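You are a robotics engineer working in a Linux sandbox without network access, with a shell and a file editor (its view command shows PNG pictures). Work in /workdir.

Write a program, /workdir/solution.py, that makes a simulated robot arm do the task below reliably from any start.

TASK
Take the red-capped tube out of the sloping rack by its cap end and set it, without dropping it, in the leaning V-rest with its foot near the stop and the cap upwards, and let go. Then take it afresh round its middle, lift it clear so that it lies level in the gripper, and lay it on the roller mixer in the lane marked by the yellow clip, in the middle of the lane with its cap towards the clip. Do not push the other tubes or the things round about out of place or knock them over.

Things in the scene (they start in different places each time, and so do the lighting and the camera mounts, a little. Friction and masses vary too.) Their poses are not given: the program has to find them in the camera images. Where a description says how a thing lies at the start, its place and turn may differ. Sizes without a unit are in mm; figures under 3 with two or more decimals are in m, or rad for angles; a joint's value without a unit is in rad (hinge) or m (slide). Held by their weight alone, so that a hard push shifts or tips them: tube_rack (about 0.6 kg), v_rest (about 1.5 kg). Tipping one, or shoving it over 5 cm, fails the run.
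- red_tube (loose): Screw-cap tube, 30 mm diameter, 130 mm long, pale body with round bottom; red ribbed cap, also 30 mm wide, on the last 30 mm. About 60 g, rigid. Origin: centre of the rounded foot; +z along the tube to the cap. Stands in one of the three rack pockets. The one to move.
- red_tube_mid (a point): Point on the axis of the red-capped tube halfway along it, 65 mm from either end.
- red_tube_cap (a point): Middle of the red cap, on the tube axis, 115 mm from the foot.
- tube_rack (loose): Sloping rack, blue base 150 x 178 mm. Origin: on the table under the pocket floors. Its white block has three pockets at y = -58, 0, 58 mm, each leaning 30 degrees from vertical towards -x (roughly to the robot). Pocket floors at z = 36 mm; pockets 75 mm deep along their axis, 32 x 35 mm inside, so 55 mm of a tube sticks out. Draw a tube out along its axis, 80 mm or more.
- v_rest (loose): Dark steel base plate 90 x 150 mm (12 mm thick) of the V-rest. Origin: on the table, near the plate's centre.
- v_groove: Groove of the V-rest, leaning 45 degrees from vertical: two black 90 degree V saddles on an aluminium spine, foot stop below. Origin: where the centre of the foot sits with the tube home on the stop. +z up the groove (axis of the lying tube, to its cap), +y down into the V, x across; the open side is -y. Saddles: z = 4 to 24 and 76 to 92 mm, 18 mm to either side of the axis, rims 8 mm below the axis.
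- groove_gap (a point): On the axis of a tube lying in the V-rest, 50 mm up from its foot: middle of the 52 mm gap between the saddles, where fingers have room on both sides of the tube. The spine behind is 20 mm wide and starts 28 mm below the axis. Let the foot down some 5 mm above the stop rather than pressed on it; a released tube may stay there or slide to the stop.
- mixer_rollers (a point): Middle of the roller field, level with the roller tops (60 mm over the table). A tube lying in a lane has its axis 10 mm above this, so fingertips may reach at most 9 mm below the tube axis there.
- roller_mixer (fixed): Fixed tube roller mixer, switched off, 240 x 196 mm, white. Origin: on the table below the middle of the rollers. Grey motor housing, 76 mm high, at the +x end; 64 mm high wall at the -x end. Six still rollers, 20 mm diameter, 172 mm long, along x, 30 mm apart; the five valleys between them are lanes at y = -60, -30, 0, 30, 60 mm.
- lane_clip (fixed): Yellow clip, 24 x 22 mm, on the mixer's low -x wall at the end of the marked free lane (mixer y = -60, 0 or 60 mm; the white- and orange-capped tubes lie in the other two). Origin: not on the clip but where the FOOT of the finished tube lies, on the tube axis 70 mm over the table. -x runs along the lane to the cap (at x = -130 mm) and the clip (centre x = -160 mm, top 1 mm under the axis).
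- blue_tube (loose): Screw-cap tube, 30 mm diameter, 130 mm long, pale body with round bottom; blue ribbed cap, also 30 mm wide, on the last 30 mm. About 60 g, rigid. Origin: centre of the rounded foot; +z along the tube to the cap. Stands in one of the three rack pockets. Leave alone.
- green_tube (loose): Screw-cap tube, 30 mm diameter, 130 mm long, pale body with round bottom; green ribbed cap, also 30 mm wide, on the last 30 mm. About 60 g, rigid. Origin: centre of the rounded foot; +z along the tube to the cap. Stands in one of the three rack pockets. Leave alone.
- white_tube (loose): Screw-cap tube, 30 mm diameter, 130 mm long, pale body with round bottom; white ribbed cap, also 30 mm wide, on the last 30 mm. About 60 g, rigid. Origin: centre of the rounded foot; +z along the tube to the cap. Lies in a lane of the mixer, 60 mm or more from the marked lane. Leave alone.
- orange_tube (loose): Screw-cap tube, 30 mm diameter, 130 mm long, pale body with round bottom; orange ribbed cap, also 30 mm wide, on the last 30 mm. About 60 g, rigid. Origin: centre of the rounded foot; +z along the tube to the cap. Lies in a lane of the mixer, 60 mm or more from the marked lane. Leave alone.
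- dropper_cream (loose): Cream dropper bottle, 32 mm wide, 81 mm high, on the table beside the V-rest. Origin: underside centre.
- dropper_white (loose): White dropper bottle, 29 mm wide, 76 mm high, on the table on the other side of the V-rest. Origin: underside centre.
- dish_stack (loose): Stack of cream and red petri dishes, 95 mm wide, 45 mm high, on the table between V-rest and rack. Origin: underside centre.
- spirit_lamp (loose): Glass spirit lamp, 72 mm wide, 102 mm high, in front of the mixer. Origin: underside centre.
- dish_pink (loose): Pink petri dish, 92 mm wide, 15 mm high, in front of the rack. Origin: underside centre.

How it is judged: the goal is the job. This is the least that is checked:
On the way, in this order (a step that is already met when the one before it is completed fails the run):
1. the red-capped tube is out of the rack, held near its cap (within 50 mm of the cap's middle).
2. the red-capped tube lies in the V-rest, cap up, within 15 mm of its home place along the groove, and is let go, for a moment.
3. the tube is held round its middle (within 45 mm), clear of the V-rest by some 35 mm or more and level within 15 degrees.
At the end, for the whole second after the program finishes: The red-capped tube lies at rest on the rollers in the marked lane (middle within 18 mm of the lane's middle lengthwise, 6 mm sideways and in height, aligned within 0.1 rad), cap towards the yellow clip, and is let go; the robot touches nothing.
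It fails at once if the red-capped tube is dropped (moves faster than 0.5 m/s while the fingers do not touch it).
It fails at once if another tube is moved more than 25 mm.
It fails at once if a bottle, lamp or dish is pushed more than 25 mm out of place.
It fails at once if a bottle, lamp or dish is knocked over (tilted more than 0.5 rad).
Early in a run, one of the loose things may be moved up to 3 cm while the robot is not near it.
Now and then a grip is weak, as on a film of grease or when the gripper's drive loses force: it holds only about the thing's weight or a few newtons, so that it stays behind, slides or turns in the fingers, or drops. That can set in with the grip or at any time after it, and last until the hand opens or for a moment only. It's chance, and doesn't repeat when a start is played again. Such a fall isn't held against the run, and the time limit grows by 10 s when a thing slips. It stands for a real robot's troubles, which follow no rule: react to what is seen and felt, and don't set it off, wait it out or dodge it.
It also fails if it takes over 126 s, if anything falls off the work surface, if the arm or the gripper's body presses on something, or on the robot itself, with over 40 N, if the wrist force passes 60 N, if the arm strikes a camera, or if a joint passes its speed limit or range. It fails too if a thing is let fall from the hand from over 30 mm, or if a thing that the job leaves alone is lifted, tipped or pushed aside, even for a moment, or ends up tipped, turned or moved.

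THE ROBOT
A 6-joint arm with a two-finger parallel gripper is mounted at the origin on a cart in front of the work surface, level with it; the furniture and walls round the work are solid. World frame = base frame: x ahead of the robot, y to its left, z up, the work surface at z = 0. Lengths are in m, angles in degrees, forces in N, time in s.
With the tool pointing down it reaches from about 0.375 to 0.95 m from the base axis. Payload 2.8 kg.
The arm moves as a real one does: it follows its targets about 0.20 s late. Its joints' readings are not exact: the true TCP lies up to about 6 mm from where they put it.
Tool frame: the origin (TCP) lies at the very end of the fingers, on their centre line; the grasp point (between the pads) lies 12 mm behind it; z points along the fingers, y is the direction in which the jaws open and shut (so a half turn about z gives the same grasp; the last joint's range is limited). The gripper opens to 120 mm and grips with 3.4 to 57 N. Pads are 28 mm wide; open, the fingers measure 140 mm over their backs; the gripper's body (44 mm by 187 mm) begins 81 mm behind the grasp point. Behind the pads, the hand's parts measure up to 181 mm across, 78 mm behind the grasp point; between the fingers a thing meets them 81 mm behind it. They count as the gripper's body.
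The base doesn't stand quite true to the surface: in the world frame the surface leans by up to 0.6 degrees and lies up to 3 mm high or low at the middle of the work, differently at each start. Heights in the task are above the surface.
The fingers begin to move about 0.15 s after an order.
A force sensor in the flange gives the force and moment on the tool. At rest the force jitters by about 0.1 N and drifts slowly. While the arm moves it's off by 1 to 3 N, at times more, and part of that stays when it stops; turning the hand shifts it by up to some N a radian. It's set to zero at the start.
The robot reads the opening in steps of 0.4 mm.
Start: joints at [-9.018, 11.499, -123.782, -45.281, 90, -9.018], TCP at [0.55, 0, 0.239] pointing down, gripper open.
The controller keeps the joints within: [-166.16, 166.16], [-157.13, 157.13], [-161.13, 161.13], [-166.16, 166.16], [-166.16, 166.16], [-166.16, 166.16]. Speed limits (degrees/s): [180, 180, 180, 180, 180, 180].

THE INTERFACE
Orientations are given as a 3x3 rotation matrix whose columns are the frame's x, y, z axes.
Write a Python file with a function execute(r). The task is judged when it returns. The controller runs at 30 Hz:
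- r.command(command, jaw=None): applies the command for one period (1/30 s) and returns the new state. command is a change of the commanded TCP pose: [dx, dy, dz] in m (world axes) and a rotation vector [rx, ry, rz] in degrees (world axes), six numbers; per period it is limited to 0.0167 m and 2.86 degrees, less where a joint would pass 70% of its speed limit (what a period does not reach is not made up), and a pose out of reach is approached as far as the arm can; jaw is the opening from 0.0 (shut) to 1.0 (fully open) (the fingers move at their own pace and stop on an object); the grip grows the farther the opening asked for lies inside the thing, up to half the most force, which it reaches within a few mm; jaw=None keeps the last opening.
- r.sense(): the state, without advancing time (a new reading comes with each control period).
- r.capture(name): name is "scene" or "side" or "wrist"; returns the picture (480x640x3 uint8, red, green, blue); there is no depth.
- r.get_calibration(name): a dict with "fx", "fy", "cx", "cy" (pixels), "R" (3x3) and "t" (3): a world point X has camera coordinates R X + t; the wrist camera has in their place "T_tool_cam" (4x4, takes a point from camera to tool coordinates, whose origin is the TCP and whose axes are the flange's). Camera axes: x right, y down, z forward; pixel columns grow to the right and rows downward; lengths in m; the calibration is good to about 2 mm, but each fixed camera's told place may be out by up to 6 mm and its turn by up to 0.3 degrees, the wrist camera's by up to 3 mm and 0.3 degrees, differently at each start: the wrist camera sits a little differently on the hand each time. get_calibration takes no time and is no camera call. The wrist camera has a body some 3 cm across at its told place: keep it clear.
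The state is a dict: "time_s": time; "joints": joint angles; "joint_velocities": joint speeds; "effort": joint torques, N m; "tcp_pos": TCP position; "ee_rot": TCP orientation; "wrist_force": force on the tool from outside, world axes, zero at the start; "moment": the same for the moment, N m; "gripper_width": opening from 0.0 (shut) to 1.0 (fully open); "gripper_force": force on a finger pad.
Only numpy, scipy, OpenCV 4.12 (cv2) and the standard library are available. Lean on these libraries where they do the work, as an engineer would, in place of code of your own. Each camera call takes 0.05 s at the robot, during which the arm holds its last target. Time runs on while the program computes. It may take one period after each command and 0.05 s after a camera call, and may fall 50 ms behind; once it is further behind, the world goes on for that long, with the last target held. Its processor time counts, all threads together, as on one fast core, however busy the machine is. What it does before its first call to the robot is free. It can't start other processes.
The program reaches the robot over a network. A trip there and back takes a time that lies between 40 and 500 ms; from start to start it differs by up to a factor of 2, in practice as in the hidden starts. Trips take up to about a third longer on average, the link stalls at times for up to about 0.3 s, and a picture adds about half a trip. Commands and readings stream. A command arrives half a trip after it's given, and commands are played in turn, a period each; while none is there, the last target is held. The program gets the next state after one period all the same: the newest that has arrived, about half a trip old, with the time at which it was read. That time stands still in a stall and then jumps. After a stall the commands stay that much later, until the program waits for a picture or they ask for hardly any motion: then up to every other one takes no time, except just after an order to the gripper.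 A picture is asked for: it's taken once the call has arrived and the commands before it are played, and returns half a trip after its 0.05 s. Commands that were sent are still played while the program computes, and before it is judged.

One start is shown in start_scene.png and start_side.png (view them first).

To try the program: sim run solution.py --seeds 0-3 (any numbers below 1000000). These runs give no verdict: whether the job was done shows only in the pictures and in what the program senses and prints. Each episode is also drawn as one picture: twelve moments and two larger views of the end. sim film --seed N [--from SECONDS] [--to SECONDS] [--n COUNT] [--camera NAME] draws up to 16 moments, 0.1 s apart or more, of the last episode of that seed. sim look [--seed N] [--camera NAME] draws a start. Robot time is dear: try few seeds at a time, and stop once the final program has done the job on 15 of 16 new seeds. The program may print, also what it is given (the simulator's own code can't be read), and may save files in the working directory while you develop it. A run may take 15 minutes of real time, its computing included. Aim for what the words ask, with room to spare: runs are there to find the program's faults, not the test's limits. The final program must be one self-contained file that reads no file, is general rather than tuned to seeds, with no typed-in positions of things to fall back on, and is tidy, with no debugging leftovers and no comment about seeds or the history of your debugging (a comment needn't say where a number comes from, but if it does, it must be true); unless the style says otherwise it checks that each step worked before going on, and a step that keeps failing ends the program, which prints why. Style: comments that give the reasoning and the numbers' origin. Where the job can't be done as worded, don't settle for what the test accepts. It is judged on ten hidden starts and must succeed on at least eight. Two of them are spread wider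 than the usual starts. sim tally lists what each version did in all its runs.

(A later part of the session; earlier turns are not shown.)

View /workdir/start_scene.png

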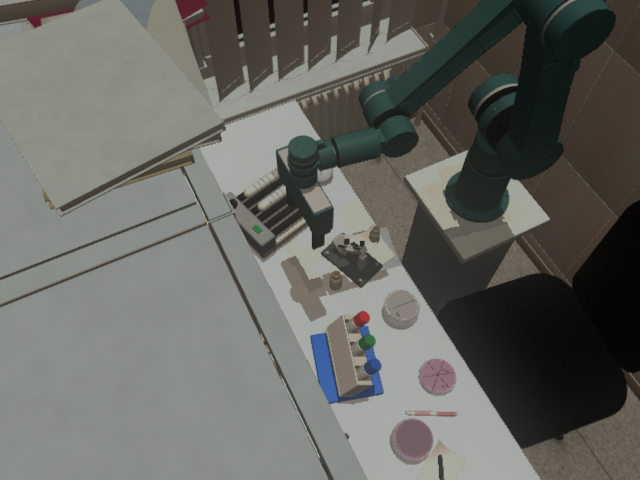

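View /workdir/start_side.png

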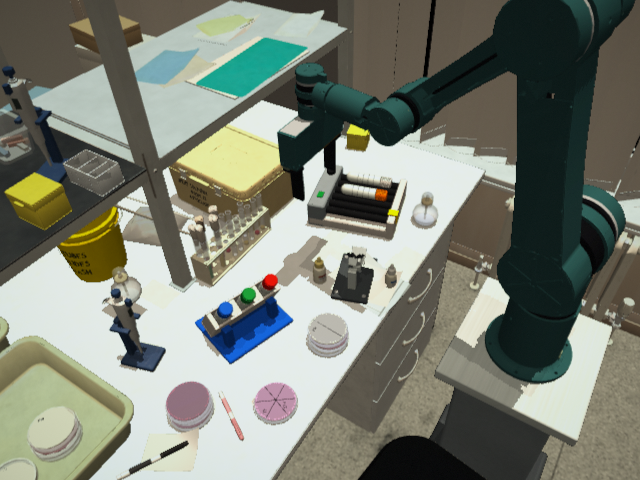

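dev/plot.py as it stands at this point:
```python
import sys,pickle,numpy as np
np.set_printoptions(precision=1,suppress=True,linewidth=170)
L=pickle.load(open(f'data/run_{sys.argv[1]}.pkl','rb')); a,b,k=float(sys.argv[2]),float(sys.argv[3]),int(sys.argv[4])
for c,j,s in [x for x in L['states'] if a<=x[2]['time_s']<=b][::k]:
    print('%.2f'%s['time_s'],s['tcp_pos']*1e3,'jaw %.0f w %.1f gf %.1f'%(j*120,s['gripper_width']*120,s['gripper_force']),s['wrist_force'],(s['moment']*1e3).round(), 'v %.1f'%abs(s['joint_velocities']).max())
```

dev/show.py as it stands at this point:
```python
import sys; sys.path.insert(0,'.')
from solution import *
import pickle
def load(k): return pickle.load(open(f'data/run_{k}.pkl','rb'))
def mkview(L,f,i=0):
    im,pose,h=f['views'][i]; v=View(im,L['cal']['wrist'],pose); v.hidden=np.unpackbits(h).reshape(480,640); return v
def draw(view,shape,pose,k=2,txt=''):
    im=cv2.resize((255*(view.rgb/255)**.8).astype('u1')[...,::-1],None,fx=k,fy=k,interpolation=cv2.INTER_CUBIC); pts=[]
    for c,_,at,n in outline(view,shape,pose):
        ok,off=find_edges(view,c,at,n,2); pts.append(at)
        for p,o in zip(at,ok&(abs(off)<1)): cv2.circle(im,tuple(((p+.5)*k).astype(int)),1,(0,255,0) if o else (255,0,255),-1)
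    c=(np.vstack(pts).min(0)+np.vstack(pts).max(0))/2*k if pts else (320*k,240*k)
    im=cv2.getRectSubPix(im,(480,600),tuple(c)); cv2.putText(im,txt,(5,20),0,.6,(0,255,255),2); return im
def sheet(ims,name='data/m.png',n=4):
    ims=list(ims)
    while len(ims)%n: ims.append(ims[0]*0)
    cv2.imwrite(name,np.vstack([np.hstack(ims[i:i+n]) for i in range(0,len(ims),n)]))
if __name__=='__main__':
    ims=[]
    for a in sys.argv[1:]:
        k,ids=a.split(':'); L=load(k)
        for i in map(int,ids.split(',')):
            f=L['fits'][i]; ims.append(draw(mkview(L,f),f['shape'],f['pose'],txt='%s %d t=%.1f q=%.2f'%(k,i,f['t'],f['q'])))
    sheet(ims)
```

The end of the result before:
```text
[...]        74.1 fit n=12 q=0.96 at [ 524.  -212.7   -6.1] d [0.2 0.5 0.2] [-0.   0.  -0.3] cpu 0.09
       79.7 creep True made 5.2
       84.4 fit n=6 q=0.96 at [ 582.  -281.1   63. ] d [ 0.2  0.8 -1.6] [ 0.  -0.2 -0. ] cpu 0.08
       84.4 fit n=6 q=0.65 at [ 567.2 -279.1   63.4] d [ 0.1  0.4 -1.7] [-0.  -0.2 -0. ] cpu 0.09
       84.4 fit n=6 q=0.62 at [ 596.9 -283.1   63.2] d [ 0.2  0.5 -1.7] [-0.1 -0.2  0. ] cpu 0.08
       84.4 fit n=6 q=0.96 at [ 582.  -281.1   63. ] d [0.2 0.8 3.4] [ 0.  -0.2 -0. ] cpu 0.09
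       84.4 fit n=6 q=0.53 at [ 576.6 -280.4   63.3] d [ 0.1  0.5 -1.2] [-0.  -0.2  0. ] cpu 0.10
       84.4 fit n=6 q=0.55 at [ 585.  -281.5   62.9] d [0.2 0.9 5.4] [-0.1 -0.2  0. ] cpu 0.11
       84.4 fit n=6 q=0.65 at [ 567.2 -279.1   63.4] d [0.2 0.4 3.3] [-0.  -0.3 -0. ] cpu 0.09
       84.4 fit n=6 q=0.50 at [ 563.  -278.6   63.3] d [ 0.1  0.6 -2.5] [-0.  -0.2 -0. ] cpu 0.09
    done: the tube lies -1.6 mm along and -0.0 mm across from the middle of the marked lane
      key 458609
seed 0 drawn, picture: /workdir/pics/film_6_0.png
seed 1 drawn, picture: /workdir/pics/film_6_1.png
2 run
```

```bash
cd /workdir; python3 dev/plot.py 417260 22.6 26.5 3; echo; python3 dev/plot.py 417260 40.5 43.6 3; echo;  python3 dev/plot.py 458609 50 56 5; echo; python3 dev/plot.py 458609 76 81.5 5; python3 dev/show.py 417260:4,5,7,8,9,10,11,14
```

View /workdir/data/m.png

View /workdir/pics/film_6_1.png

```text
22.60 [487.2  -8.  141.3] jaw 18 w 29.5 gf 28.5 [ 2.8 -5.6 -0.1] [  85. -123.  -10.] v 7.3
22.70 [487.   -8.7 137.2] jaw 18 w 29.5 gf 28.5 [ 4.  -5.6 -0.7] [  99. -147.    1.] v 9.1
22.79 [486.7  -9.3 133.1] jaw 18 w 29.5 gf 28.5 [ 3.9 -5.6 -0.5] [  76. -158.    9.] v 9.2
22.90 [486.5  -8.5 128.4] jaw 18 w 29.5 gf 28.5 [ 3.7 -5.6 -0.2] [ 101. -148.    3.] v 7.8
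22.99 [486.3  -7.8 125.2] jaw 18 w 29.5 gf 28.5 [ 3.2 -6.3 -0.2] [  70. -142.  -14.] v 5.8
23.10 [486.3  -7.2 123.1] jaw 18 w 29.5 gf 28.5 [ 3.4 -6.1 -0.3] [  89. -147.   -3.] v 2.6
23.19 [486.4  -6.9 122.6] jaw 18 w 29.5 gf 28.5 [ 2.9 -5.8 -0.7] [ 121. -115.  -14.] v 1.1
23.29 [486.5  -6.8 122.4] jaw 18 w 29.5 gf 28.5 [ 3.2 -5.4 -0.5] [ 114. -118.   -1.] v 0.5
23.40 [486.5  -6.7 122.4] jaw 18 w 29.5 gf 28.5 [ 3.2 -5.7 -0.4] [ 110. -122.   -1.] v 0.3
23.50 [486.5  -6.7 122.3] jaw 18 w 29.5 gf 28.5 [ 3.4 -5.6 -0.5] [ 120. -129.   -5.] v 0.2
23.60 [486.5  -6.7 122.3] jaw 18 w 29.5 gf 28.5 [ 3.4 -5.7 -0.5] [ 114. -127.   -5.] v 0.2
23.70 [486.4  -6.7 122.2] jaw 18 w 29.5 gf 28.5 [ 3.2 -6.1 -0.1] [ 102. -121.   -7.] v 0.1
23.79 [486.4  -6.7 122.2] jaw 18 w 29.5 gf 28.5 [ 3.1 -6.  -0.4] [ 109. -122.   -5.] v 0.2
23.90 [486.3  -6.5 122. ] jaw 18 w 29.5 gf 28.5 [ 3.4 -5.8 -0.7] [ 111. -118.   -7.] v 0.3
24.00 [486.2  -6.4 121.7] jaw 18 w 29.5 gf 28.5 [ 3.  -6.1 -1. ] [ 105. -108.   -2.] v 0.5
24.10 [486.5  -6.2 121.7] jaw 18 w 29.5 gf 28.5 [ 3.9 -6.2 -1. ] [ 101. -150.   -4.] v 0.4
24.19 [486.3  -6.  121.4] jaw 18 w 29.5 gf 28.5 [ 3.7 -6.3 -0.7] [ 103. -137.   -9.] v 0.2
24.30 [486.3  -5.8 121.2] jaw 18 w 29.5 gf 28.5 [ 4.  -6.6 -0.7] [  86. -148.    9.] v 0.4
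24.40 [486.2  -5.5 120.9] jaw 18 w 29.5 gf 28.5 [ 3.9 -6.7 -0.3] [  73. -154.   -3.] v 0.4
24.50 [486.2  -5.5 120.7] jaw 18 w 29.5 gf 28.5 [ 2.9 -6.8  0.1] [  5. -48. -43.] v 0.4
24.60 [486.1  -5.4 120.5] jaw 18 w 29.5 gf 28.5 [ 2.6 -6.4  1.1] [-99.  73. -82.] v 0.6
24.70 [486.1  -5.4 120.4] jaw 18 w 29.5 gf 28.5 [ 1.2 -6.6  1.5] [-210.  234. -134.] v 0.4
24.80 [486.   -5.4 120.2] jaw 18 w 29.5 gf 28.5 [ 0.6 -6.4  2.7] [-339.  383. -180.] v 0.6
24.90 [485.9  -5.4 120. ] jaw 33 w 29.5 gf 28.5 [-0.2 -7.5  3.4] [-490.  554. -231.] v 0.6
24.99 [485.9  -5.4 119.9] jaw 39 w 29.5 gf 28.5 [-1.1 -8.   4.7] [-646.  737. -300.] v 0.6
25.09 [486.2  -5.2 119.9] jaw 44 w 29.5 gf 28.5 [ 0.3 -8.   3.6] [-652.  486. -217.] v 0.3
25.20 [486.3  -3.9 119.4] jaw 46 w 30.6 gf 0.0 [ 3.2 -4.8  0.5] [ 217. -129.  -15.] v 10.0
25.30 [486.3  -3.7 119.4] jaw 46 w 35.1 gf 0.0 [ 3.4 -6.2  0.3] [  24. -135.   -7.] v 1.1
25.40 [486.2  -3.6 119.3] jaw 46 w 40.4 gf 0.0 [ 4.  -6.3  0.1] [  34. -150.    5.] v 0.4
25.50 [486.2  -3.5 119.3] jaw 46 w 45.2 gf 0.0 [ 3.6 -5.6  0.5] [  43. -141.   -2.] v 0.2
25.59 [486.3  -3.6 119.4] jaw 46 w 46.0 gf 0.0 [ 3.9 -5.9  0.8] [  34. -136.   -3.] v 0.2
25.70 [486.2  -3.6 119.3] jaw 46 w 46.0 gf 0.0 [ 3.5 -6.2  0.9] [  31. -146.   -1.] v 0.2
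25.80 [486.2  -3.9 119.4] jaw 46 w 46.0 gf 0.0 [ 3.1 -6.1  0.8] [  31. -138.  -14.] v 0.2
25.89 [486.2  -3.9 119.5] jaw 46 w 46.0 gf 0.0 [ 3.4 -5.8  0.8] [  32. -123.  -12.] v 0.2
25.99 [486.2  -4.  119.7] jaw 46 w 46.0 gf 0.0 [ 3.1 -6.   0.9] [  35. -129.   -7.] v 2.1
26.10 [485.3  -4.1 122. ] jaw 46 w 46.0 gf 0.0 [ 3.7 -6.3  0.3] [  46. -143.   -6.] v 11.2
26.19 [484.7  -4.  127.3] jaw 46 w 46.0 gf 0.0 [ 2.4 -6.5 -1.5] [ 18. -97. -12.] v 17.9
26.29 [486.   -2.  137.1] jaw 46 w 46.0 gf 0.0 [ 3.3 -6.  -0.8] [  45. -131.  -11.] v 22.2
26.40 [486.5   1.  148.2] jaw 46 w 46.0 gf 0.0 [ 3.4 -6.6  0. ] [ 48. -93.  -9.] v 21.2
26.50 [487.1   3.3 156.9] jaw 46 w 46.0 gf 0.0 [ 2.8 -5.5  0.9] [  48. -107.   -7.] v 14.9

40.50 [ 538.9 -308.7   60.5] jaw 18 w 29.5 gf 28.5 [-1.   0.8 -0.3] [28. 61.  9.] v 0.3
40.59 [ 538.9 -308.6   60.5] jaw 18 w 29.5 gf 28.5 [-0.8  1.1 -0.4] [42. 49. 12.] v 0.2
40.69 [ 538.9 -308.6   60.4] jaw 18 w 29.5 gf 28.5 [-0.8  1.1  0.1] [53. 43.  5.] v 0.2
40.79 [ 538.9 -308.6   60.3] jaw 18 w 29.5 gf 28.5 [-0.8  1.3 -0.1] [44. 48. 11.] v 0.2
40.90 [ 538.9 -308.6   60.3] jaw 18 w 29.5 gf 28.5 [-0.9  1.1 -0. ] [46. 65. 17.] v 0.1
41.00 [ 538.8 -308.6   60.2] jaw 18 w 29.5 gf 28.5 [-1.3  1.3 -0.3] [43. 59. 21.] v 0.3
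41.10 [ 538.8 -308.5   60.1] jaw 18 w 29.5 gf 28.5 [-1.2  1.  -0.1] [37. 56. 15.] v 0.5
41.19 [ 538.7 -308.4   59.7] jaw 18 w 29.5 gf 28.5 [-0.5  0.7 -0.9] [26. 36.  4.] v 0.2
41.30 [ 538.8 -308.6   59.7] jaw 18 w 29.5 gf 28.5 [-0.4  0.7 -0.5] [18. 29.  6.] v 0.4
41.40 [ 538.7 -308.5   59.2] jaw 18 w 29.5 gf 28.5 [-0.5  0.4 -0.6] [23. 40.  6.] v 0.4
41.49 [ 538.7 -308.5   59. ] jaw 18 w 29.5 gf 28.5 [-0.6  0.9 -1. ] [36. 46. 16.] v 0.7
41.60 [ 538.7 -308.4   58.6] jaw 18 w 29.5 gf 28.5 [-0.5  1.1 -0.8] [45. 55.  6.] v 0.5
41.70 [ 538.7 -308.4   58.3] jaw 18 w 29.5 gf 28.5 [-0.7  1.1 -0.7] [42. 60. 15.] v 0.5
41.80 [ 538.6 -308.4   58. ] jaw 18 w 29.5 gf 28.5 [-0.7  0.5 -0.5] [25. 56.  8.] v 0.4
41.90 [ 538.6 -308.4   57.7] jaw 18 w 29.5 gf 28.5 [-0.6  0.2 -0.3] [18. 73. 17.] v 0.4
42.00 [ 538.7 -308.5   57.6] jaw 18 w 29.5 gf 28.7 [-0.7  0.5  1. ] [ 46. 162.  12.] v 0.8
42.10 [ 538.7 -308.5   57.4] jaw 18 w 29.5 gf 29.3 [-1.4  0.8  2.1] [163. 337.  31.] v 0.3
42.19 [ 538.7 -308.6   57.3] jaw 18 w 29.5 gf 30.1 [-2.3  1.6  4.2] [340. 591.  36.] v 0.5
42.30 [ 538.8 -308.6   57.2] jaw 35 w 29.5 gf 31.2 [-4.3  2.4  7.3] [590. 963.  65.] v 0.6
42.39 [ 538.8 -308.7   57.1] jaw 41 w 29.5 gf 31.8 [-5.5  3.4  9.6] [ 771. 1228.   76.] v 0.5
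42.50 [ 538.8 -308.7   57.1] jaw 46 w 29.5 gf 32.0 [-5.8  3.3  9.7] [ 800. 1276.   70.] v 0.2
42.60 [ 538.8 -309.6   57.2] jaw 46 w 31.8 gf 2.1 [-1.9 -1.9  4.3] [-262.  333.   25.] v 0.8
42.70 [ 538.7 -307.7   56.2] jaw 46 w 37.0 gf 0.3 [0.1 1.2 0.1] [82. 18.  2.] v 1.3
42.79 [ 538.8 -308.6   56.7] jaw 46 w 41.9 gf 0.0 [-0.3  0.1  0.3] [-9. 44.  7.] v 0.9
42.90 [ 538.7 -308.5   56.5] jaw 46 w 45.6 gf 0.0 [-0.7  0.5 -0.3] [-6. 68.  0.] v 0.5
43.00 [ 538.7 -308.1   56.4] jaw 46 w 46.0 gf 0.0 [-0.8  0.6 -0.1] [43. 62.  7.] v 0.3
43.10 [ 538.9 -308.4   56.6] jaw 46 w 46.0 gf 0.0 [-0.6 -0.3  0.3] [-0. 48.  9.] v 0.4
43.19 [ 538.7 -308.3   56.4] jaw 46 w 46.0 gf 0.0 [-0.7  0.5 -0.2] [10. 58. 16.] v 0.2
43.30 [ 538.8 -308.3   56.5] jaw 46 w 46.0 gf 0.0 [-0.4  0.4  0.5] [36. 40.  6.] v 0.4
43.40 [ 538.4 -307.9   56.1] jaw 46 w 46.0 gf 0.0 [ 0.1 -0.  -0.1] [11. 11. 13.] v 4.4
43.50 [ 538.  -307.7   59.1] jaw 46 w 46.0 gf 0.0 [-0.3  1.1 -1. ] [30. 52.  7.] v 9.6
43.59 [ 539.3 -308.7   67.9] jaw 46 w 46.0 gf 0.0 [-0.6  0.2 -1.3] [-0. 59.  7.] v 14.0

50.01 [499.9  53.6 131.9] jaw 18 w 29.5 gf 28.5 [-3.9  2.2  0.4] [283.   3. -84.] v 8.4
50.17 [499.6  53.6 126.9] jaw 18 w 29.5 gf 28.5 [-4.2  1.8  0.4] [289.   3. -84.] v 3.8
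50.33 [499.8  53.7 125.8] jaw 18 w 29.5 gf 28.5 [-4.6  2.   0.7] [267.   7. -79.] v 0.7
50.52 [499.8  53.8 125.6] jaw 18 w 29.5 gf 28.5 [-4.5  1.7  1.2] [259.   5. -89.] v 0.3
50.67 [499.7  53.8 125.5] jaw 18 w 29.5 gf 28.5 [-4.3  1.7  1.2] [257.  -2. -85.] v 0.1
50.84 [499.7  53.8 125.5] jaw 18 w 29.5 gf 28.5 [-4.2  1.3  1.2] [257.   5. -75.] v 0.2
51.01 [499.7  53.8 125.4] jaw 18 w 29.5 gf 28.5 [-3.9  1.7  1. ] [254.  -1. -80.] v 0.2
51.17 [499.6  53.8 125.4] jaw 18 w 29.5 gf 28.5 [-4.   1.5  1.6] [263.   5. -80.] v 0.2
51.34 [499.6  53.8 125.4] jaw 18 w 29.5 gf 28.5 [-4.2  1.6  1.2] [261.   8. -75.] v 0.2
51.51 [499.6  53.8 125.4] jaw 18 w 29.5 gf 28.5 [-4.1  1.5  1.3] [262.  15. -82.] v 0.2
51.67 [499.6  53.8 125.4] jaw 18 w 29.5 gf 28.5 [-4.2  1.6  1.6] [262.   9. -85.] v 0.2
51.84 [499.6  53.8 125.4] jaw 18 w 29.5 gf 28.5 [-4.1  1.4  1.6] [254.   2. -83.] v 0.2
52.00 [499.6  53.8 125.4] jaw 18 w 29.5 gf 28.5 [-4.3  1.7  1.3] [265.  11. -80.] v 0.2
52.17 [499.7  53.8 125.4] jaw 18 w 29.5 gf 28.5 [-4.3  1.7  1.3] [265.   3. -76.] v 0.3
52.33 [499.7  53.8 125.4] jaw 18 w 29.5 gf 28.5 [-4.2  1.6  1.2] [262.   1. -68.] v 0.2
52.51 [499.6  53.8 125.4] jaw 18 w 29.5 gf 28.5 [-4.5  1.6  1.1] [258.  10. -80.] v 0.2
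52.67 [499.5  53.8 124.7] jaw 18 w 29.5 gf 28.5 [-4.2  1.7  1.1] [278.   7. -87.] v 1.0
52.84 [499.5  53.8 124.4] jaw 18 w 29.5 gf 28.5 [-4.4  1.8  0.2] [261.   1. -98.] v 0.5
53.01 [499.4  53.8 123.9] jaw 18 w 29.5 gf 28.5 [-4.7  1.8  0.6] [280.  -3. -85.] v 1.8
53.17 [499.5  53.8 123.6] jaw 18 w 29.5 gf 28.5 [-4.3  2.1  0.5] [270.  -5. -90.] v 0.6
53.33 [499.3  54.6 123.3] jaw 18 w 29.5 gf 28.5 [-4.5  1.8  0.9] [262.   7. -94.] v 0.8
53.51 [499.2  55.7 122.9] jaw 18 w 29.5 gf 28.5 [-4.8  1.7  0. ] [281.   1. -85.] v 0.6
53.67 [499.   56.4 122.4] jaw 18 w 29.5 gf 28.5 [-4.8  1.2  0.3] [269.   2. -96.] v 0.3
53.84 [499.   56.7 122.1] jaw 18 w 29.5 gf 28.5 [-4.6  0.7  0.5] [228. -28. -70.] v 0.4
54.01 [499.2  56.9 121.9] jaw 18 w 29.5 gf 28.5 [-4.2  0.6  1.2] [  95. -106.  -45.] v 0.4
54.17 [499.3  57.  121.7] jaw 18 w 29.5 gf 28.5 [-3.7  0.2  1.5] [ -42. -202.  -12.] v 0.4
54.34 [499.4  57.1 121.6] jaw 18 w 29.5 gf 28.5 [-4.5  0.2  3.9] [-279.  -14.  -77.] v 0.5
54.49 [499.4  57.2 121.4] jaw 35 w 29.5 gf 28.5 [-5.9 -0.9  6.3] [-656.  239. -159.] v 0.3
54.67 [499.5  57.2 121.1] jaw 44 w 29.5 gf 28.5 [-7.3 -1.6  8.7] [-989.  749. -313.] v 0.5
54.85 [499.5  57.1 121.1] jaw 46 w 29.5 gf 28.5 [-7.9 -1.8  9.2] [-1064.   794.  -334.] v 0.1
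55.01 [499.2  59.2 120.1] jaw 46 w 35.1 gf 0.0 [-3.   1.9  1. ] [196. -69. -58.] v 2.0
55.17 [499.1  59.4 120.2] jaw 46 w 44.1 gf 0.0 [-4.2  2.2  1. ] [215. -32. -83.] v 0.6
55.34 [499.   59.  120.2] jaw 46 w 46.0 gf 0.0 [-3.9  1.7  1. ] [204. -20. -72.] v 1.1
55.51 [499.   58.8 120.5] jaw 46 w 46.0 gf 0.0 [-4.1  1.9  0.1] [206.   3. -74.] v 0.9
55.67 [500.   58.4 121.8] jaw 46 w 46.0 gf 0.0 [-4.4  2.2  1.1] [199.  -7. -83.] v 0.9
55.84 [500.2  57.8 122.4] jaw 46 w 46.0 gf 0.0 [-4.7  1.9  0.5] [210. -20. -85.] v 2.1

76.00 [ 521.1 -273.7   62.2] jaw 18 w 29.5 gf 27.1 [-0.1  0.2 -0.1] [10. -3. -0.] v 0.2
76.17 [ 521.4 -273.6   62.2] jaw 18 w 29.5 gf 27.1 [-0.5  0.4 -0.2] [18. 14.  6.] v 0.6
76.33 [ 521.6 -273.1   62.2] jaw 18 w 29.5 gf 27.1 [-0.5 -0.  -1.1] [13. 20. -4.] v 0.2
76.50 [ 521.7 -273.1   62.2] jaw 18 w 29.5 gf 27.1 [-0.4 -0.2 -0.8] [ 2.  9. -4.] v 0.3
76.67 [ 521.7 -273.    62.2] jaw 18 w 29.5 gf 27.1 [ 0.2 -0.1 -0.9] [ 2. 18. -8.] v 0.2
76.83 [ 521.7 -273.    62.2] jaw 18 w 29.5 gf 27.1 [ 0.  -0.1 -1. ] [25. 13. -3.] v 0.2
77.01 [ 521.7 -273.1   62.2] jaw 18 w 29.5 gf 27.1 [-0.3 -0.1 -0.8] [17. 22. -8.] v 0.2
77.18 [ 521.7 -273.    62.2] jaw 18 w 29.5 gf 27.1 [-0.  -0.3 -1.1] [ 9. 16. -7.] v 0.2
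77.35 [ 521.7 -273.    62.2] jaw 18 w 29.5 gf 27.1 [-0.1 -0.1 -0.9] [  9.  12. -14.] v 0.2
77.51 [ 521.7 -273.    62.2] jaw 18 w 29.5 gf 27.1 [-0.3 -0.3 -1.1] [13. 15. -7.] v 0.2
77.68 [ 521.7 -273.    62.2] jaw 18 w 29.5 gf 27.1 [-0.1 -0.2 -1. ] [16. 13.  1.] v 0.1
77.84 [ 521.7 -273.1   62.2] jaw 18 w 29.5 gf 27.1 [-0.4 -0.4 -1.1] [ 9. 17. -6.] v 0.2
78.01 [ 521.6 -273.    61.5] jaw 18 w 29.5 gf 27.1 [-0.4 -0.2 -0.8] [12. 26. -9.] v 0.4
78.17 [ 521.6 -273.    61. ] jaw 18 w 29.5 gf 27.1 [-0.5 -0.8 -0.3] [  0.  -1. -14.] v 0.4
78.34 [ 521.5 -272.9   60.5] jaw 18 w 29.5 gf 27.1 [-0.3 -0.1 -0.4] [ 7.  6. -2.] v 0.4
78.51 [ 521.6 -273.    60.1] jaw 18 w 29.5 gf 27.1 [-0.4 -0.  -0.3] [ 8.  6. -4.] v 0.8
78.67 [ 521.9 -273.2   59.8] jaw 18 w 29.5 gf 27.1 [ 0.3  0.2 -0.3] [20.  6. -5.] v 0.5
78.84 [ 521.9 -273.2   59.3] jaw 18 w 29.5 gf 27.1 [-0.3  0.3 -0.4] [14.  6.  3.] v 0.6
79.00 [ 521.9 -273.2   58.8] jaw 18 w 29.5 gf 27.1 [ 0.5  0.1 -0.2] [ 9. 17. 11.] v 0.6
79.17 [ 521.9 -273.2   58.4] jaw 18 w 29.5 gf 27.1 [ 0.6  0.1 -0. ] [-24. -25.  11.] v 0.5
79.34 [ 521.8 -273.2   57.8] jaw 18 w 29.5 gf 27.1 [ 1.3 -0.4 -0.1] [-58. -49.  23.] v 0.5
79.52 [ 521.7 -273.1   57.2] jaw 18 w 29.5 gf 27.1 [ 0.1 -0.2  0.4] [-69. -50.  24.] v 0.3
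79.67 [ 521.8 -273.2   56.9] jaw 18 w 29.5 gf 27.1 [-1.1  0.6  2.8] [ 90. 214.  32.] v 0.7
79.84 [ 521.9 -273.2   56.6] jaw 37 w 29.5 gf 27.2 [-1.1  0.5  3.8] [113. 139.  18.] v 0.6
80.00 [ 522.1 -273.2   56.3] jaw 46 w 29.5 gf 27.4 [-2.2  1.4  6.9] [284. 337.  32.] v 0.5
80.17 [ 522.2 -273.3   56.3] jaw 46 w 29.5 gf 27.1 [-2.   1.8  7. ] [303. 322.  40.] v 0.2
80.34 [ 521.6 -272.7   55.5] jaw 46 w 37.0 gf 0.0 [ 0.6  0.5 -0.4] [44. 13.  8.] v 0.4
80.52 [ 521.6 -273.    55.6] jaw 46 w 45.2 gf 0.0 [ 0.1  0.4 -0.1] [ 8. 15.  0.] v 0.5
80.67 [ 521.4 -273.    55.4] jaw 46 w 46.0 gf 0.0 [-0.7  0.1 -0.1] [ 0. 15. -8.] v 1.2
80.84 [ 521.2 -272.8   55.5] jaw 46 w 46.0 gf 0.0 [-0.7  0.6 -0.1] [ 4. 17. -2.] v 1.1
81.01 [ 521.8 -273.    56.7] jaw 46 w 46.0 gf 0.0 [-0.6  0.7  0.1] [15. 14.  7.] v 0.4
81.17 [ 521.4 -272.8   57. ] jaw 46 w 46.0 gf 0.0 [-0.4 -0.6 -0.1] [ 12.  10. -11.] v 3.3
81.33 [ 522.1 -273.3   64.9] jaw 120 w 46.0 gf 0.0 [-0.7 -0.2  0.1] [15. 14. -1.] v 12.2
```

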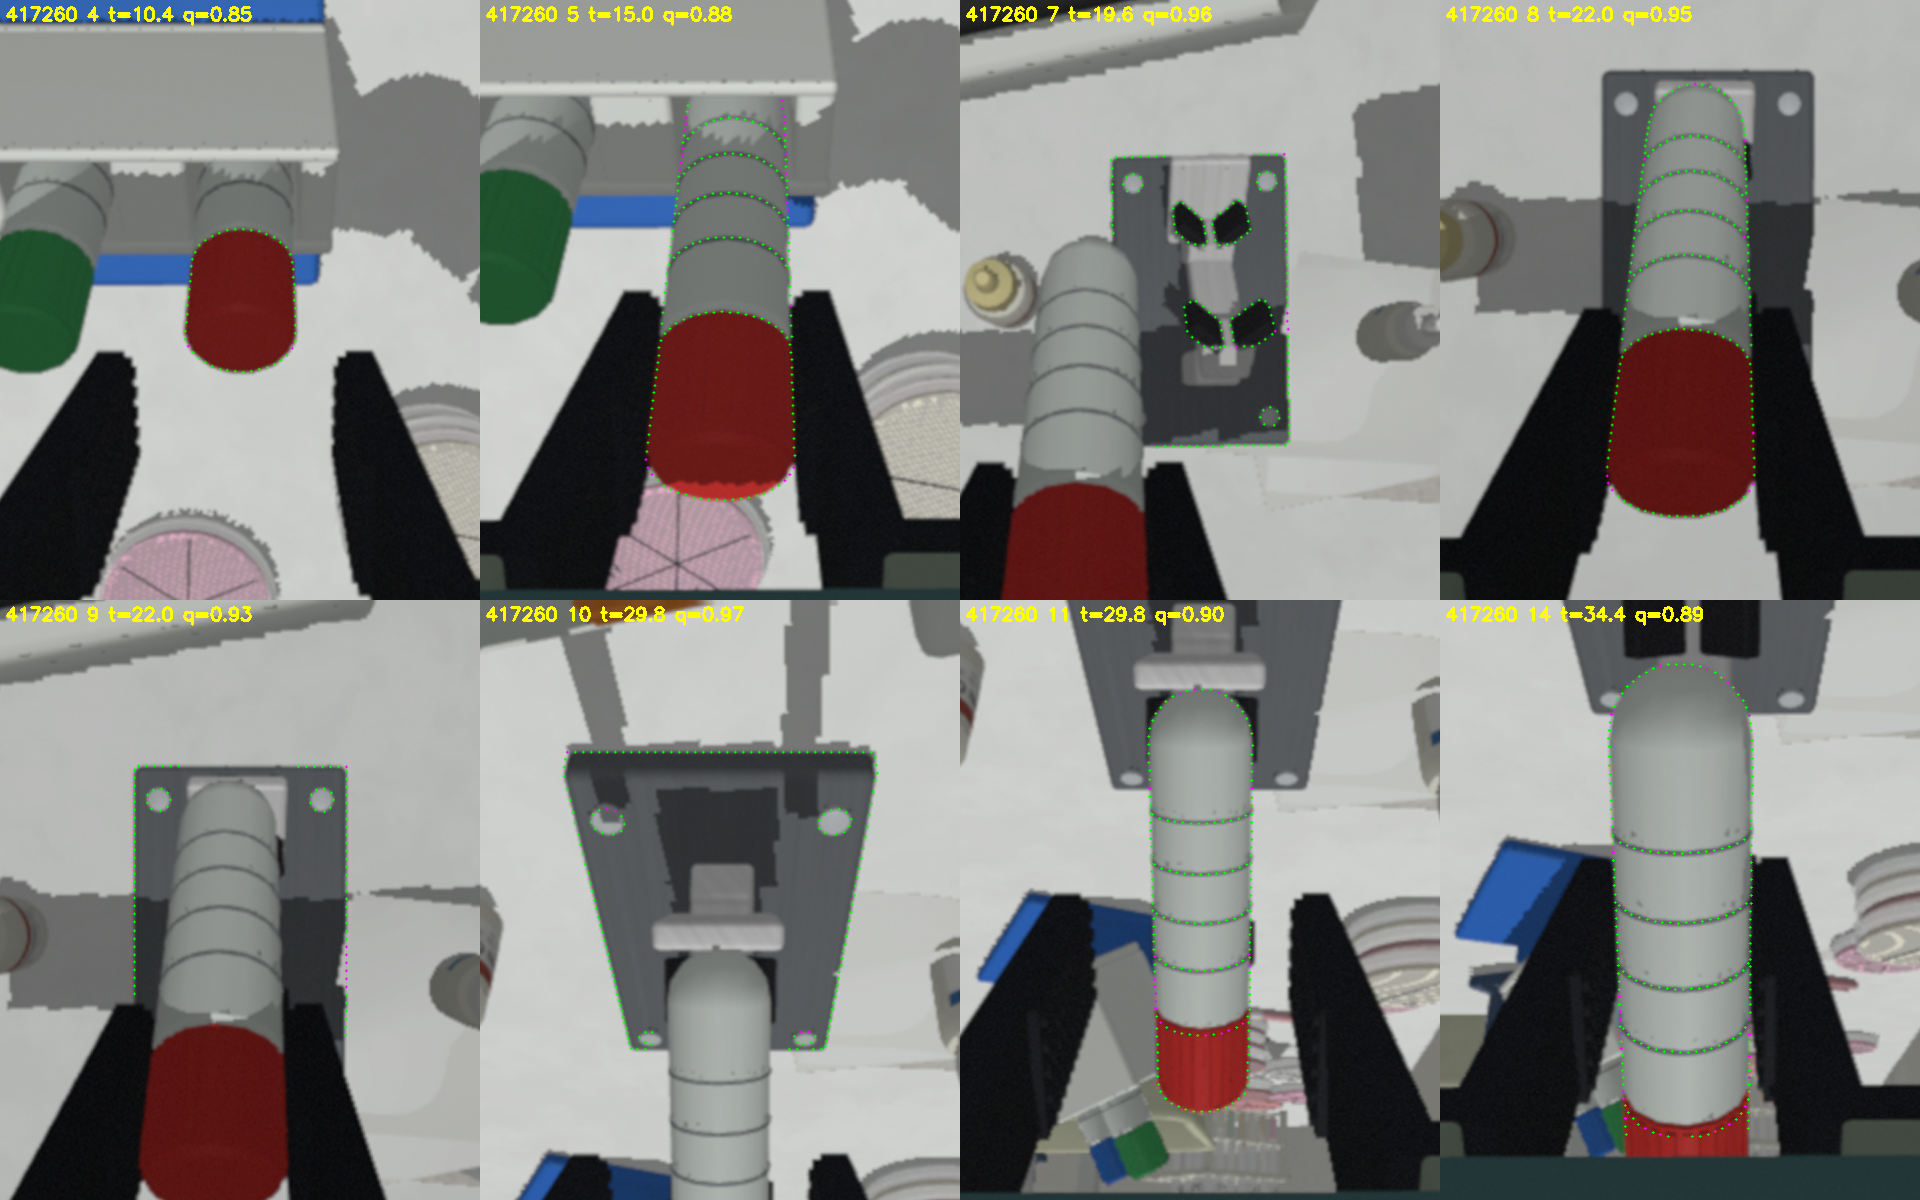

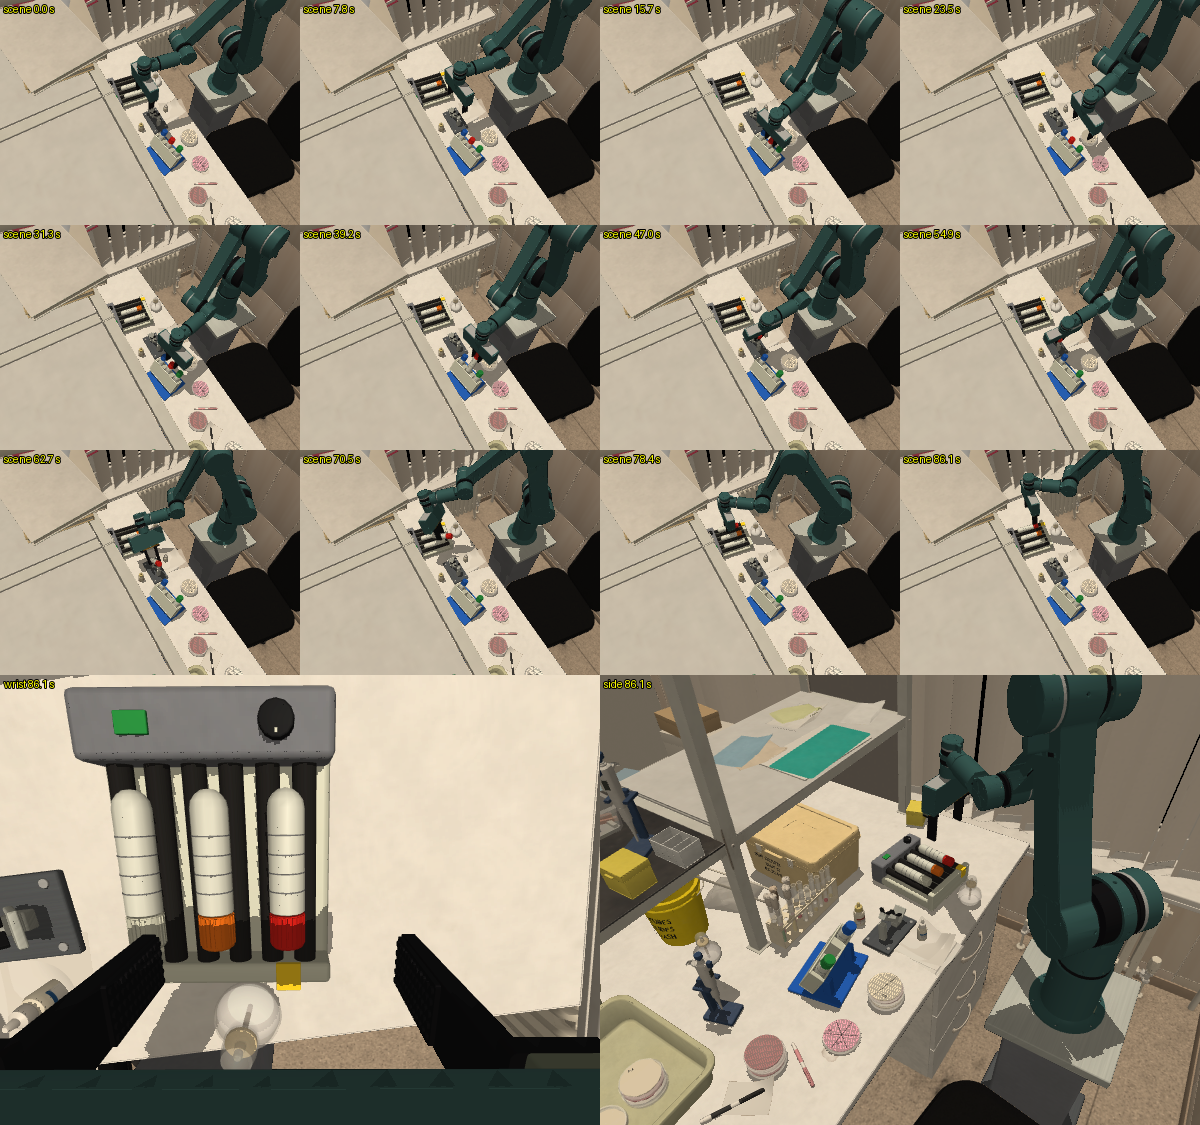

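```bash
cd /workdir; cat > dev/err.py <<'E'
import sys; sys.path.insert(0,'dev')
from show import *
import matplotlib; matplotlib.use('Agg'); import matplotlib.pyplot as plt
E
python3 -c "import matplotlib" ; cat > dev/err.py <<'E'
import sys; sys.path.insert(0,'dev')
from show import *
np.set_printoptions(precision=2,suppress=True,linewidth=170)
L=load(sys.argv[1]); a,b,k=float(sys.argv[2]),float(sys.argv[3]),int(sys.argv[4])
T=shift(550,0,239)@DOWN
for i,(c,j,s) in enumerate(L['states']):
    p=T[:3,3]+c[:3]; T=nudge(np.r_[0,0,0,c[3:]])@T; T[:3,3]=p
    if a<=s['time_s']<=b and i%k==0:
        print('%.2f'%s['time_s'],'mv %.1f'%(np.linalg.norm(c[:3])*1e3),(s['tcp_pos']-T[:3,3])*1e3,s['joints']-joint_angles(T),'v %.1f'%abs(s['joint_velocities']).max())
E
python3 dev/err.py 458609 46 55.6 5; echo;  python3 dev/err.py 458609 31 35.5 5; echo; python3 dev/err.py 417260 21 25.6 5
```

```text
46.09 mv 3.9 [ 6.17  5.89 26.12] [ 0.62 -3.24  2.72  6.45 -0.01  0.62] v 13.4
46.26 mv 3.1 [ 1.76  1.09 43.25] [ 0.11 -6.54  2.23  8.79 -0.    0.16] v 8.1
46.42 mv 0.8 [ 2.28  0.41 46.19] [ 0.04 -7.07  1.82  8.37 -0.01  0.05] v 16.3
46.58 mv 0.0 [ 1.13  0.21 28.75] [ 0.02 -4.54  1.02  5.29 -0.    0.03] v 21.5
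46.75 mv 0.0 [ 0.76  0.14 11.79] [ 0.01 -1.87  0.39  2.1   0.    0.02] v 15.7
46.92 mv 0.0 [0.26 0.07 2.4 ] [ 0.01 -0.37  0.09  0.42  0.    0.01] v 5.1
47.08 mv 0.0 [0.49 0.07 0.65] [ 0.01 -0.05  0.03 -0.01 -0.    0.01] v 0.9
47.25 mv 0.0 [0.3  0.08 0.05] [ 0.01  0.03  0.   -0.09 -0.    0.  ] v 0.4
47.42 mv 0.0 [ 0.14  0.06 -0.26] [ 0.01  0.06 -0.01 -0.1  -0.    0.  ] v 0.1
47.57 mv 0.0 [ 0.06  0.05 -0.4 ] [ 0.01  0.08 -0.01 -0.1  -0.    0.  ] v 0.3
47.75 mv 0.0 [ 0.02  0.06 -0.46] [ 0.01  0.08 -0.01 -0.1  -0.    0.  ] v 0.2
47.92 mv 0.0 [ 0.02  0.04 -0.47] [ 0.01  0.08 -0.01 -0.1  -0.    0.  ] v 0.1
48.08 mv 0.0 [ 0.02  0.04 -0.47] [ 0.01  0.08 -0.01 -0.1  -0.    0.  ] v 0.2
48.26 mv 0.0 [ 0.01  0.05 -0.48] [ 0.01  0.08 -0.01 -0.1  -0.    0.  ] v 0.2
48.42 mv 0.0 [-0.    0.06 -0.5 ] [ 0.01  0.08 -0.01 -0.1  -0.    0.  ] v 0.3
49.11 mv 0.5 [0.05 0.11 0.5 ] [ 0.02 -0.08  0.03  0.11 -0.01  0.02] v 0.1
49.27 mv 1.4 [0.31 0.43 5.95] [ 0.07 -0.98  0.25  1.27 -0.05  0.12] v 0.2
49.43 mv 1.6 [ 0.67  0.94 13.87] [ 0.15 -2.32  0.55  2.96 -0.1   0.26] v 0.2
49.61 mv 1.1 [ 1.33  0.98 19.32] [ 0.17 -3.22  0.72  4.   -0.15  0.34] v 4.2
49.77 mv 0.1 [ 0.89  0.67 16.33] [ 0.14 -2.78  0.58  3.45 -0.16  0.3 ] v 8.6
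49.94 mv 0.0 [0.4 0.1 8.8] [ 0.08 -1.52  0.31  1.92 -0.16  0.17] v 9.2
50.10 mv 0.0 [ 0.01 -0.37  2.78] [ 0.03 -0.49  0.11  0.68 -0.15  0.07] v 6.0
50.28 mv 0.0 [ 0.02 -0.14  0.04] [ 0.01 -0.    0.02  0.05 -0.05  0.01] v 1.7
50.43 mv 0.0 [ 0.13 -0.06 -0.22] [ 0.    0.06  0.   -0.07 -0.02  0.  ] v 0.3
50.61 mv 0.0 [ 0.08 -0.01 -0.34] [ 0.    0.07 -0.   -0.09 -0.01  0.  ] v 0.1
50.77 mv 0.0 [ 0.06  0.   -0.41] [ 0.    0.08 -0.01 -0.1  -0.01  0.  ] v 0.2
50.94 mv 0.0 [ 0.02  0.02 -0.47] [ 0.    0.09 -0.01 -0.1  -0.    0.  ] v 0.2
51.11 mv 0.0 [ 0.03  0.01 -0.47] [ 0.    0.09 -0.01 -0.1  -0.    0.  ] v 0.3
51.27 mv 0.0 [ 0.02  0.01 -0.48] [ 0.    0.09 -0.01 -0.1  -0.    0.  ] v 0.2
51.43 mv 0.0 [ 0.02  0.03 -0.48] [ 0.    0.09 -0.01 -0.1   0.    0.  ] v 0.1
51.61 mv 0.0 [ 0.01  0.02 -0.49] [ 0.    0.09 -0.01 -0.1   0.    0.  ] v 0.3
51.78 mv 0.0 [ 0.02  0.01 -0.48] [ 0.    0.09 -0.01 -0.1   0.    0.  ] v 0.3
51.93 mv 0.0 [ 0.01  0.   -0.49] [-0.    0.09 -0.01 -0.1   0.    0.  ] v 0.2
52.11 mv 0.1 [ 0.01 -0.33 -0.13] [-0.04  0.03 -0.02 -0.05 -0.   -0.04] v 0.2
52.27 mv 0.1 [-0.01 -0.68  0.22] [-0.08 -0.04 -0.02 -0.01 -0.   -0.08] v 0.2
52.44 mv 0.1 [ 0.   -1.04  0.59] [-0.12 -0.1  -0.03  0.03 -0.   -0.12] v 0.2
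52.60 mv 0.1 [-0.25 -1.44  0.39] [-0.16 -0.1  -0.04  0.07 -0.01 -0.16] v 0.8
52.77 mv 0.1 [-0.09 -1.72  0.45] [-0.19 -0.09 -0.05  0.02 -0.   -0.2 ] v 0.3
52.94 mv 0.1 [-0.29 -2.12  0.31] [-0.24 -0.1  -0.06  0.06 -0.01 -0.24] v 0.4
53.11 mv 0.1 [-0.1  -2.47  0.48] [-0.28 -0.1  -0.07  0.01 -0.01 -0.17] v 0.6
53.27 mv 0.1 [-0.26 -2.38  0.37] [-0.27 -0.1  -0.08  0.02 -0.01 -0.15] v 1.2
53.44 mv 0.1 [-0.46 -1.63  0.33] [-0.18 -0.1  -0.09  0.03 -0.01 -0.14] v 0.7
53.61 mv 0.1 [-0.6  -1.2   0.23] [-0.14 -0.1  -0.09  0.03  0.01 -0.13] v 1.3
53.77 mv 0.1 [-0.7  -1.06  0.21] [-0.12 -0.1  -0.1   0.03  0.02 -0.13] v 0.4
53.94 mv 0.1 [-0.6  -1.23  0.33] [-0.13 -0.11 -0.11  0.01 -0.02 -0.13] v 0.6
54.12 mv 0.1 [-0.48 -1.42  0.49] [-0.13 -0.11 -0.1  -0.01 -0.07 -0.12] v 0.6
54.27 mv 0.1 [-0.37 -1.68  0.68] [-0.13 -0.12 -0.1  -0.02 -0.12 -0.13] v 0.5
54.44 mv 0.0 [-0.32 -0.24 -0.86] [ 0.06  0.17 -0.06 -0.22 -0.18  0.08] v 0.5
54.62 mv 0.0 [-0.23 -0.19 -1.06] [ 0.1   0.22 -0.04 -0.23 -0.25  0.14] v 0.4
54.78 mv 0.0 [-0.22 -0.21 -1.2 ] [ 0.11  0.25 -0.03 -0.24 -0.3   0.16] v 0.2
54.94 mv 0.0 [-1.25  2.34 -2.75] [ 0.16  0.31 -0.06 -0.17  0.24  0.15] v 2.6
55.11 mv 0.0 [-1.26  1.99 -2.73] [ 0.14  0.31 -0.06 -0.17  0.21  0.15] v 0.6
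55.28 mv 0.0 [-1.01  1.96 -2.45] [ 0.14  0.29 -0.05 -0.19  0.2   0.07] v 1.2
55.44 mv 1.0 [-0.89  1.2  -3.54] [ 0.1   0.52 -0.08 -0.47  0.09 -0.01] v 0.8

31.05 mv 1.1 [-20.    -3.73   7.52] [ 0.18 -2.9  -2.63  0.74 -0.06  0.15] v 9.8
31.23 mv 1.7 [-5.91 -1.4  11.49] [ 0.02 -2.21 -0.53  1.84 -0.02  0.05] v 7.6
31.38 mv 1.9 [-1.6  -0.45 18.81] [-0.   -2.91  0.27  3.27  0.    0.01] v 2.9
31.53 mv 1.9 [-0.35 -0.12 25.5 ] [-0.   -3.81  0.52  4.33  0.   -0.  ] v 5.3
31.72 mv 1.4 [ 1.47  0.33 27.17] [-0.01 -3.92  0.65  4.41  0.   -0.  ] v 8.4
31.88 mv 0.8 [ 3.28  0.77 24.49] [-0.01 -3.38  0.69  3.74  0.   -0.  ] v 9.9
32.06 mv 0.0 [ 1.16  0.23 14.47] [-0.01 -2.11  0.32  2.35  0.   -0.01] v 8.9
32.22 mv 0.0 [0.53 0.07 6.65] [-0.01 -0.98  0.15  1.11  0.   -0.01] v 6.3
32.38 mv 0.0 [ 0.25 -0.02  1.64] [-0.01 -0.24  0.05  0.29  0.   -0.01] v 3.2
32.54 mv 0.0 [ 0.2  -0.02  0.05] [-0.01  0.01  0.02 -0.    0.   -0.01] v 1.1
32.72 mv 0.0 [ 0.18 -0.02 -0.23] [-0.01  0.05  0.01 -0.07  0.   -0.01] v 0.2
32.88 mv 0.0 [ 0.12 -0.05 -0.37] [-0.01  0.07  0.   -0.08 -0.   -0.  ] v 0.2
33.05 mv 0.0 [ 0.1  -0.07 -0.43] [-0.01  0.07  0.   -0.08  0.   -0.01] v 0.1
33.21 mv 0.0 [ 0.07 -0.06 -0.46] [-0.01  0.08 -0.   -0.08  0.   -0.  ] v 0.1
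33.39 mv 0.0 [ 0.03 -0.05 -0.49] [-0.01  0.08 -0.   -0.08  0.   -0.01] v 0.1
33.55 mv 0.0 [ 0.05 -0.05 -0.48] [-0.01  0.08 -0.   -0.08  0.   -0.  ] v 0.2
33.72 mv 0.0 [ 0.04 -0.06 -0.48] [-0.01  0.08 -0.   -0.08  0.   -0.  ] v 0.2
33.88 mv 0.0 [ 0.02 -0.05 -0.49] [-0.01  0.08 -0.   -0.08  0.   -0.01] v 0.3
34.05 mv 0.0 [ 0.03 -0.07 -0.51] [-0.01  0.08 -0.   -0.08  0.   -0.01] v 0.1
34.21 mv 0.0 [ 0.04 -0.06 -0.49] [-0.01  0.08 -0.   -0.08  0.   -0.01] v 0.3
34.38 mv 0.0 [ 0.05 -0.05 -0.48] [-0.01  0.08 -0.   -0.08  0.   -0.01] v 0.3
34.55 mv 0.0 [ 0.03 -0.05 -0.5 ] [-0.01  0.08 -0.   -0.08  0.   -0.  ] v 0.2
34.72 mv 0.0 [ 0.05 -0.05 -0.48] [-0.01  0.08 -0.   -0.08  0.   -0.  ] v 0.1
34.88 mv 0.0 [ 0.07 -0.09 -0.46] [-0.01  0.07 -0.   -0.08 -0.   -0.  ] v 0.2
35.05 mv 1.0 [ 1.23  0.14 -2.55] [-0.02  0.48  0.17 -0.31 -0.   -0.01] v 0.3
35.23 mv 2.2 [  5.6    0.92 -10.21] [-0.05  1.97  0.79 -1.18 -0.   -0.05] v 0.2
35.38 mv 2.6 [ 11.78   2.06 -21.09] [-0.1   4.11  1.61 -2.5  -0.   -0.1 ] v 0.2

21.04 mv 0.0 [ 1.42  0.12 26.27] [ 0.02 -4.55  0.87  5.12  0.01  0.03] v 22.5
21.20 mv 0.0 [ 0.98  0.1  10.65] [ 0.01 -1.83  0.33  1.99  0.01  0.02] v 15.6
21.38 mv 0.0 [0.48 0.08 2.1 ] [ 0.01 -0.33  0.08  0.33  0.01  0.01] v 4.7
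21.54 mv 0.0 [0.55 0.08 0.6 ] [ 0.01 -0.04  0.03 -0.04  0.01  0.01] v 0.8
22.03 mv 0.0 [ 0.06 -0.06 -0.38] [ 0.    0.08 -0.01 -0.11 -0.02  0.  ] v 0.2
22.19 mv 0.9 [ 0.12 -0.11  2.2 ] [-0.06 -0.42  0.06  0.46  0.1  -0.07] v 0.2
22.36 mv 1.5 [ 0.3  -0.25  8.77] [-0.22 -1.7   0.22  1.88  0.41 -0.26] v 0.7
22.53 mv 1.5 [ 0.74 -0.87 14.38] [-0.41 -2.77  0.32  2.96  0.66 -0.47] v 5.3
22.70 mv 0.7 [ 0.55 -2.01 13.62] [-0.54 -2.68  0.27  2.86  0.65 -0.51] v 9.1
22.87 mv 0.0 [ 0.17 -2.07  7.09] [-0.42 -1.44  0.13  1.56  0.37 -0.28] v 8.5
23.03 mv 0.0 [-0.12 -0.85  1.51] [-0.16 -0.35  0.03  0.43  0.12 -0.1 ] v 4.6
23.19 mv 0.0 [ 0.05 -0.26 -0.07] [-0.04  0.01  0.01  0.01  0.03 -0.03] v 1.1
23.37 mv 0.0 [ 0.14 -0.04 -0.26] [-0.01  0.07  0.   -0.09  0.   -0.01] v 0.2
23.53 mv 0.1 [ 0.1  -0.05 -0.28] [-0.    0.07 -0.   -0.09 -0.   -0.01] v 0.2
23.70 mv 0.1 [-0.02 -0.4  -0.03] [-0.05  0.01 -0.02 -0.05 -0.   -0.05] v 0.1
23.87 mv 0.1 [-0.09 -0.68  0.21] [-0.08 -0.04 -0.02 -0.01 -0.   -0.08] v 0.4
24.03 mv 0.1 [-0.21 -0.72  0.18] [-0.09 -0.04 -0.04 -0.    0.   -0.09] v 1.4
24.19 mv 0.1 [-0.2  -0.75  0.23] [-0.09 -0.05 -0.04 -0.01 -0.   -0.09] v 0.2
24.37 mv 0.1 [-0.29 -0.74  0.17] [-0.09 -0.05 -0.05 -0.01 -0.   -0.09] v 0.5
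24.53 mv 0.1 [-0.4  -0.95  0.2 ] [-0.1  -0.05 -0.06 -0.01 -0.04 -0.09] v 0.5
24.70 mv 0.1 [-0.54 -1.27  0.26] [-0.1  -0.06 -0.07 -0.   -0.1  -0.09] v 0.4
24.86 mv 0.0 [-0.57 -0.39 -0.88] [ 0.03  0.15 -0.06 -0.15 -0.17  0.06] v 0.5
25.02 mv 0.0 [-0.52 -0.33 -1.07] [ 0.07  0.21 -0.06 -0.21 -0.24  0.1 ] v 0.8
25.20 mv 0.0 [-0.27  1.15 -1.54] [ 0.08  0.24 -0.03 -0.22  0.12  0.09] v 10.0
25.36 mv 0.0 [-0.38  1.45 -1.58] [ 0.1   0.23 -0.05 -0.22  0.14  0.09] v 0.7
25.53 mv 0.0 [-0.34  1.36 -1.65] [ 0.09  0.24 -0.04 -0.22  0.14  0.09] v 0.2
Traceback (most recent call last):
  File "<string>", line 1, in <module>
    import matplotlib
ModuleNotFoundError: No module named 'matplotlib'
```

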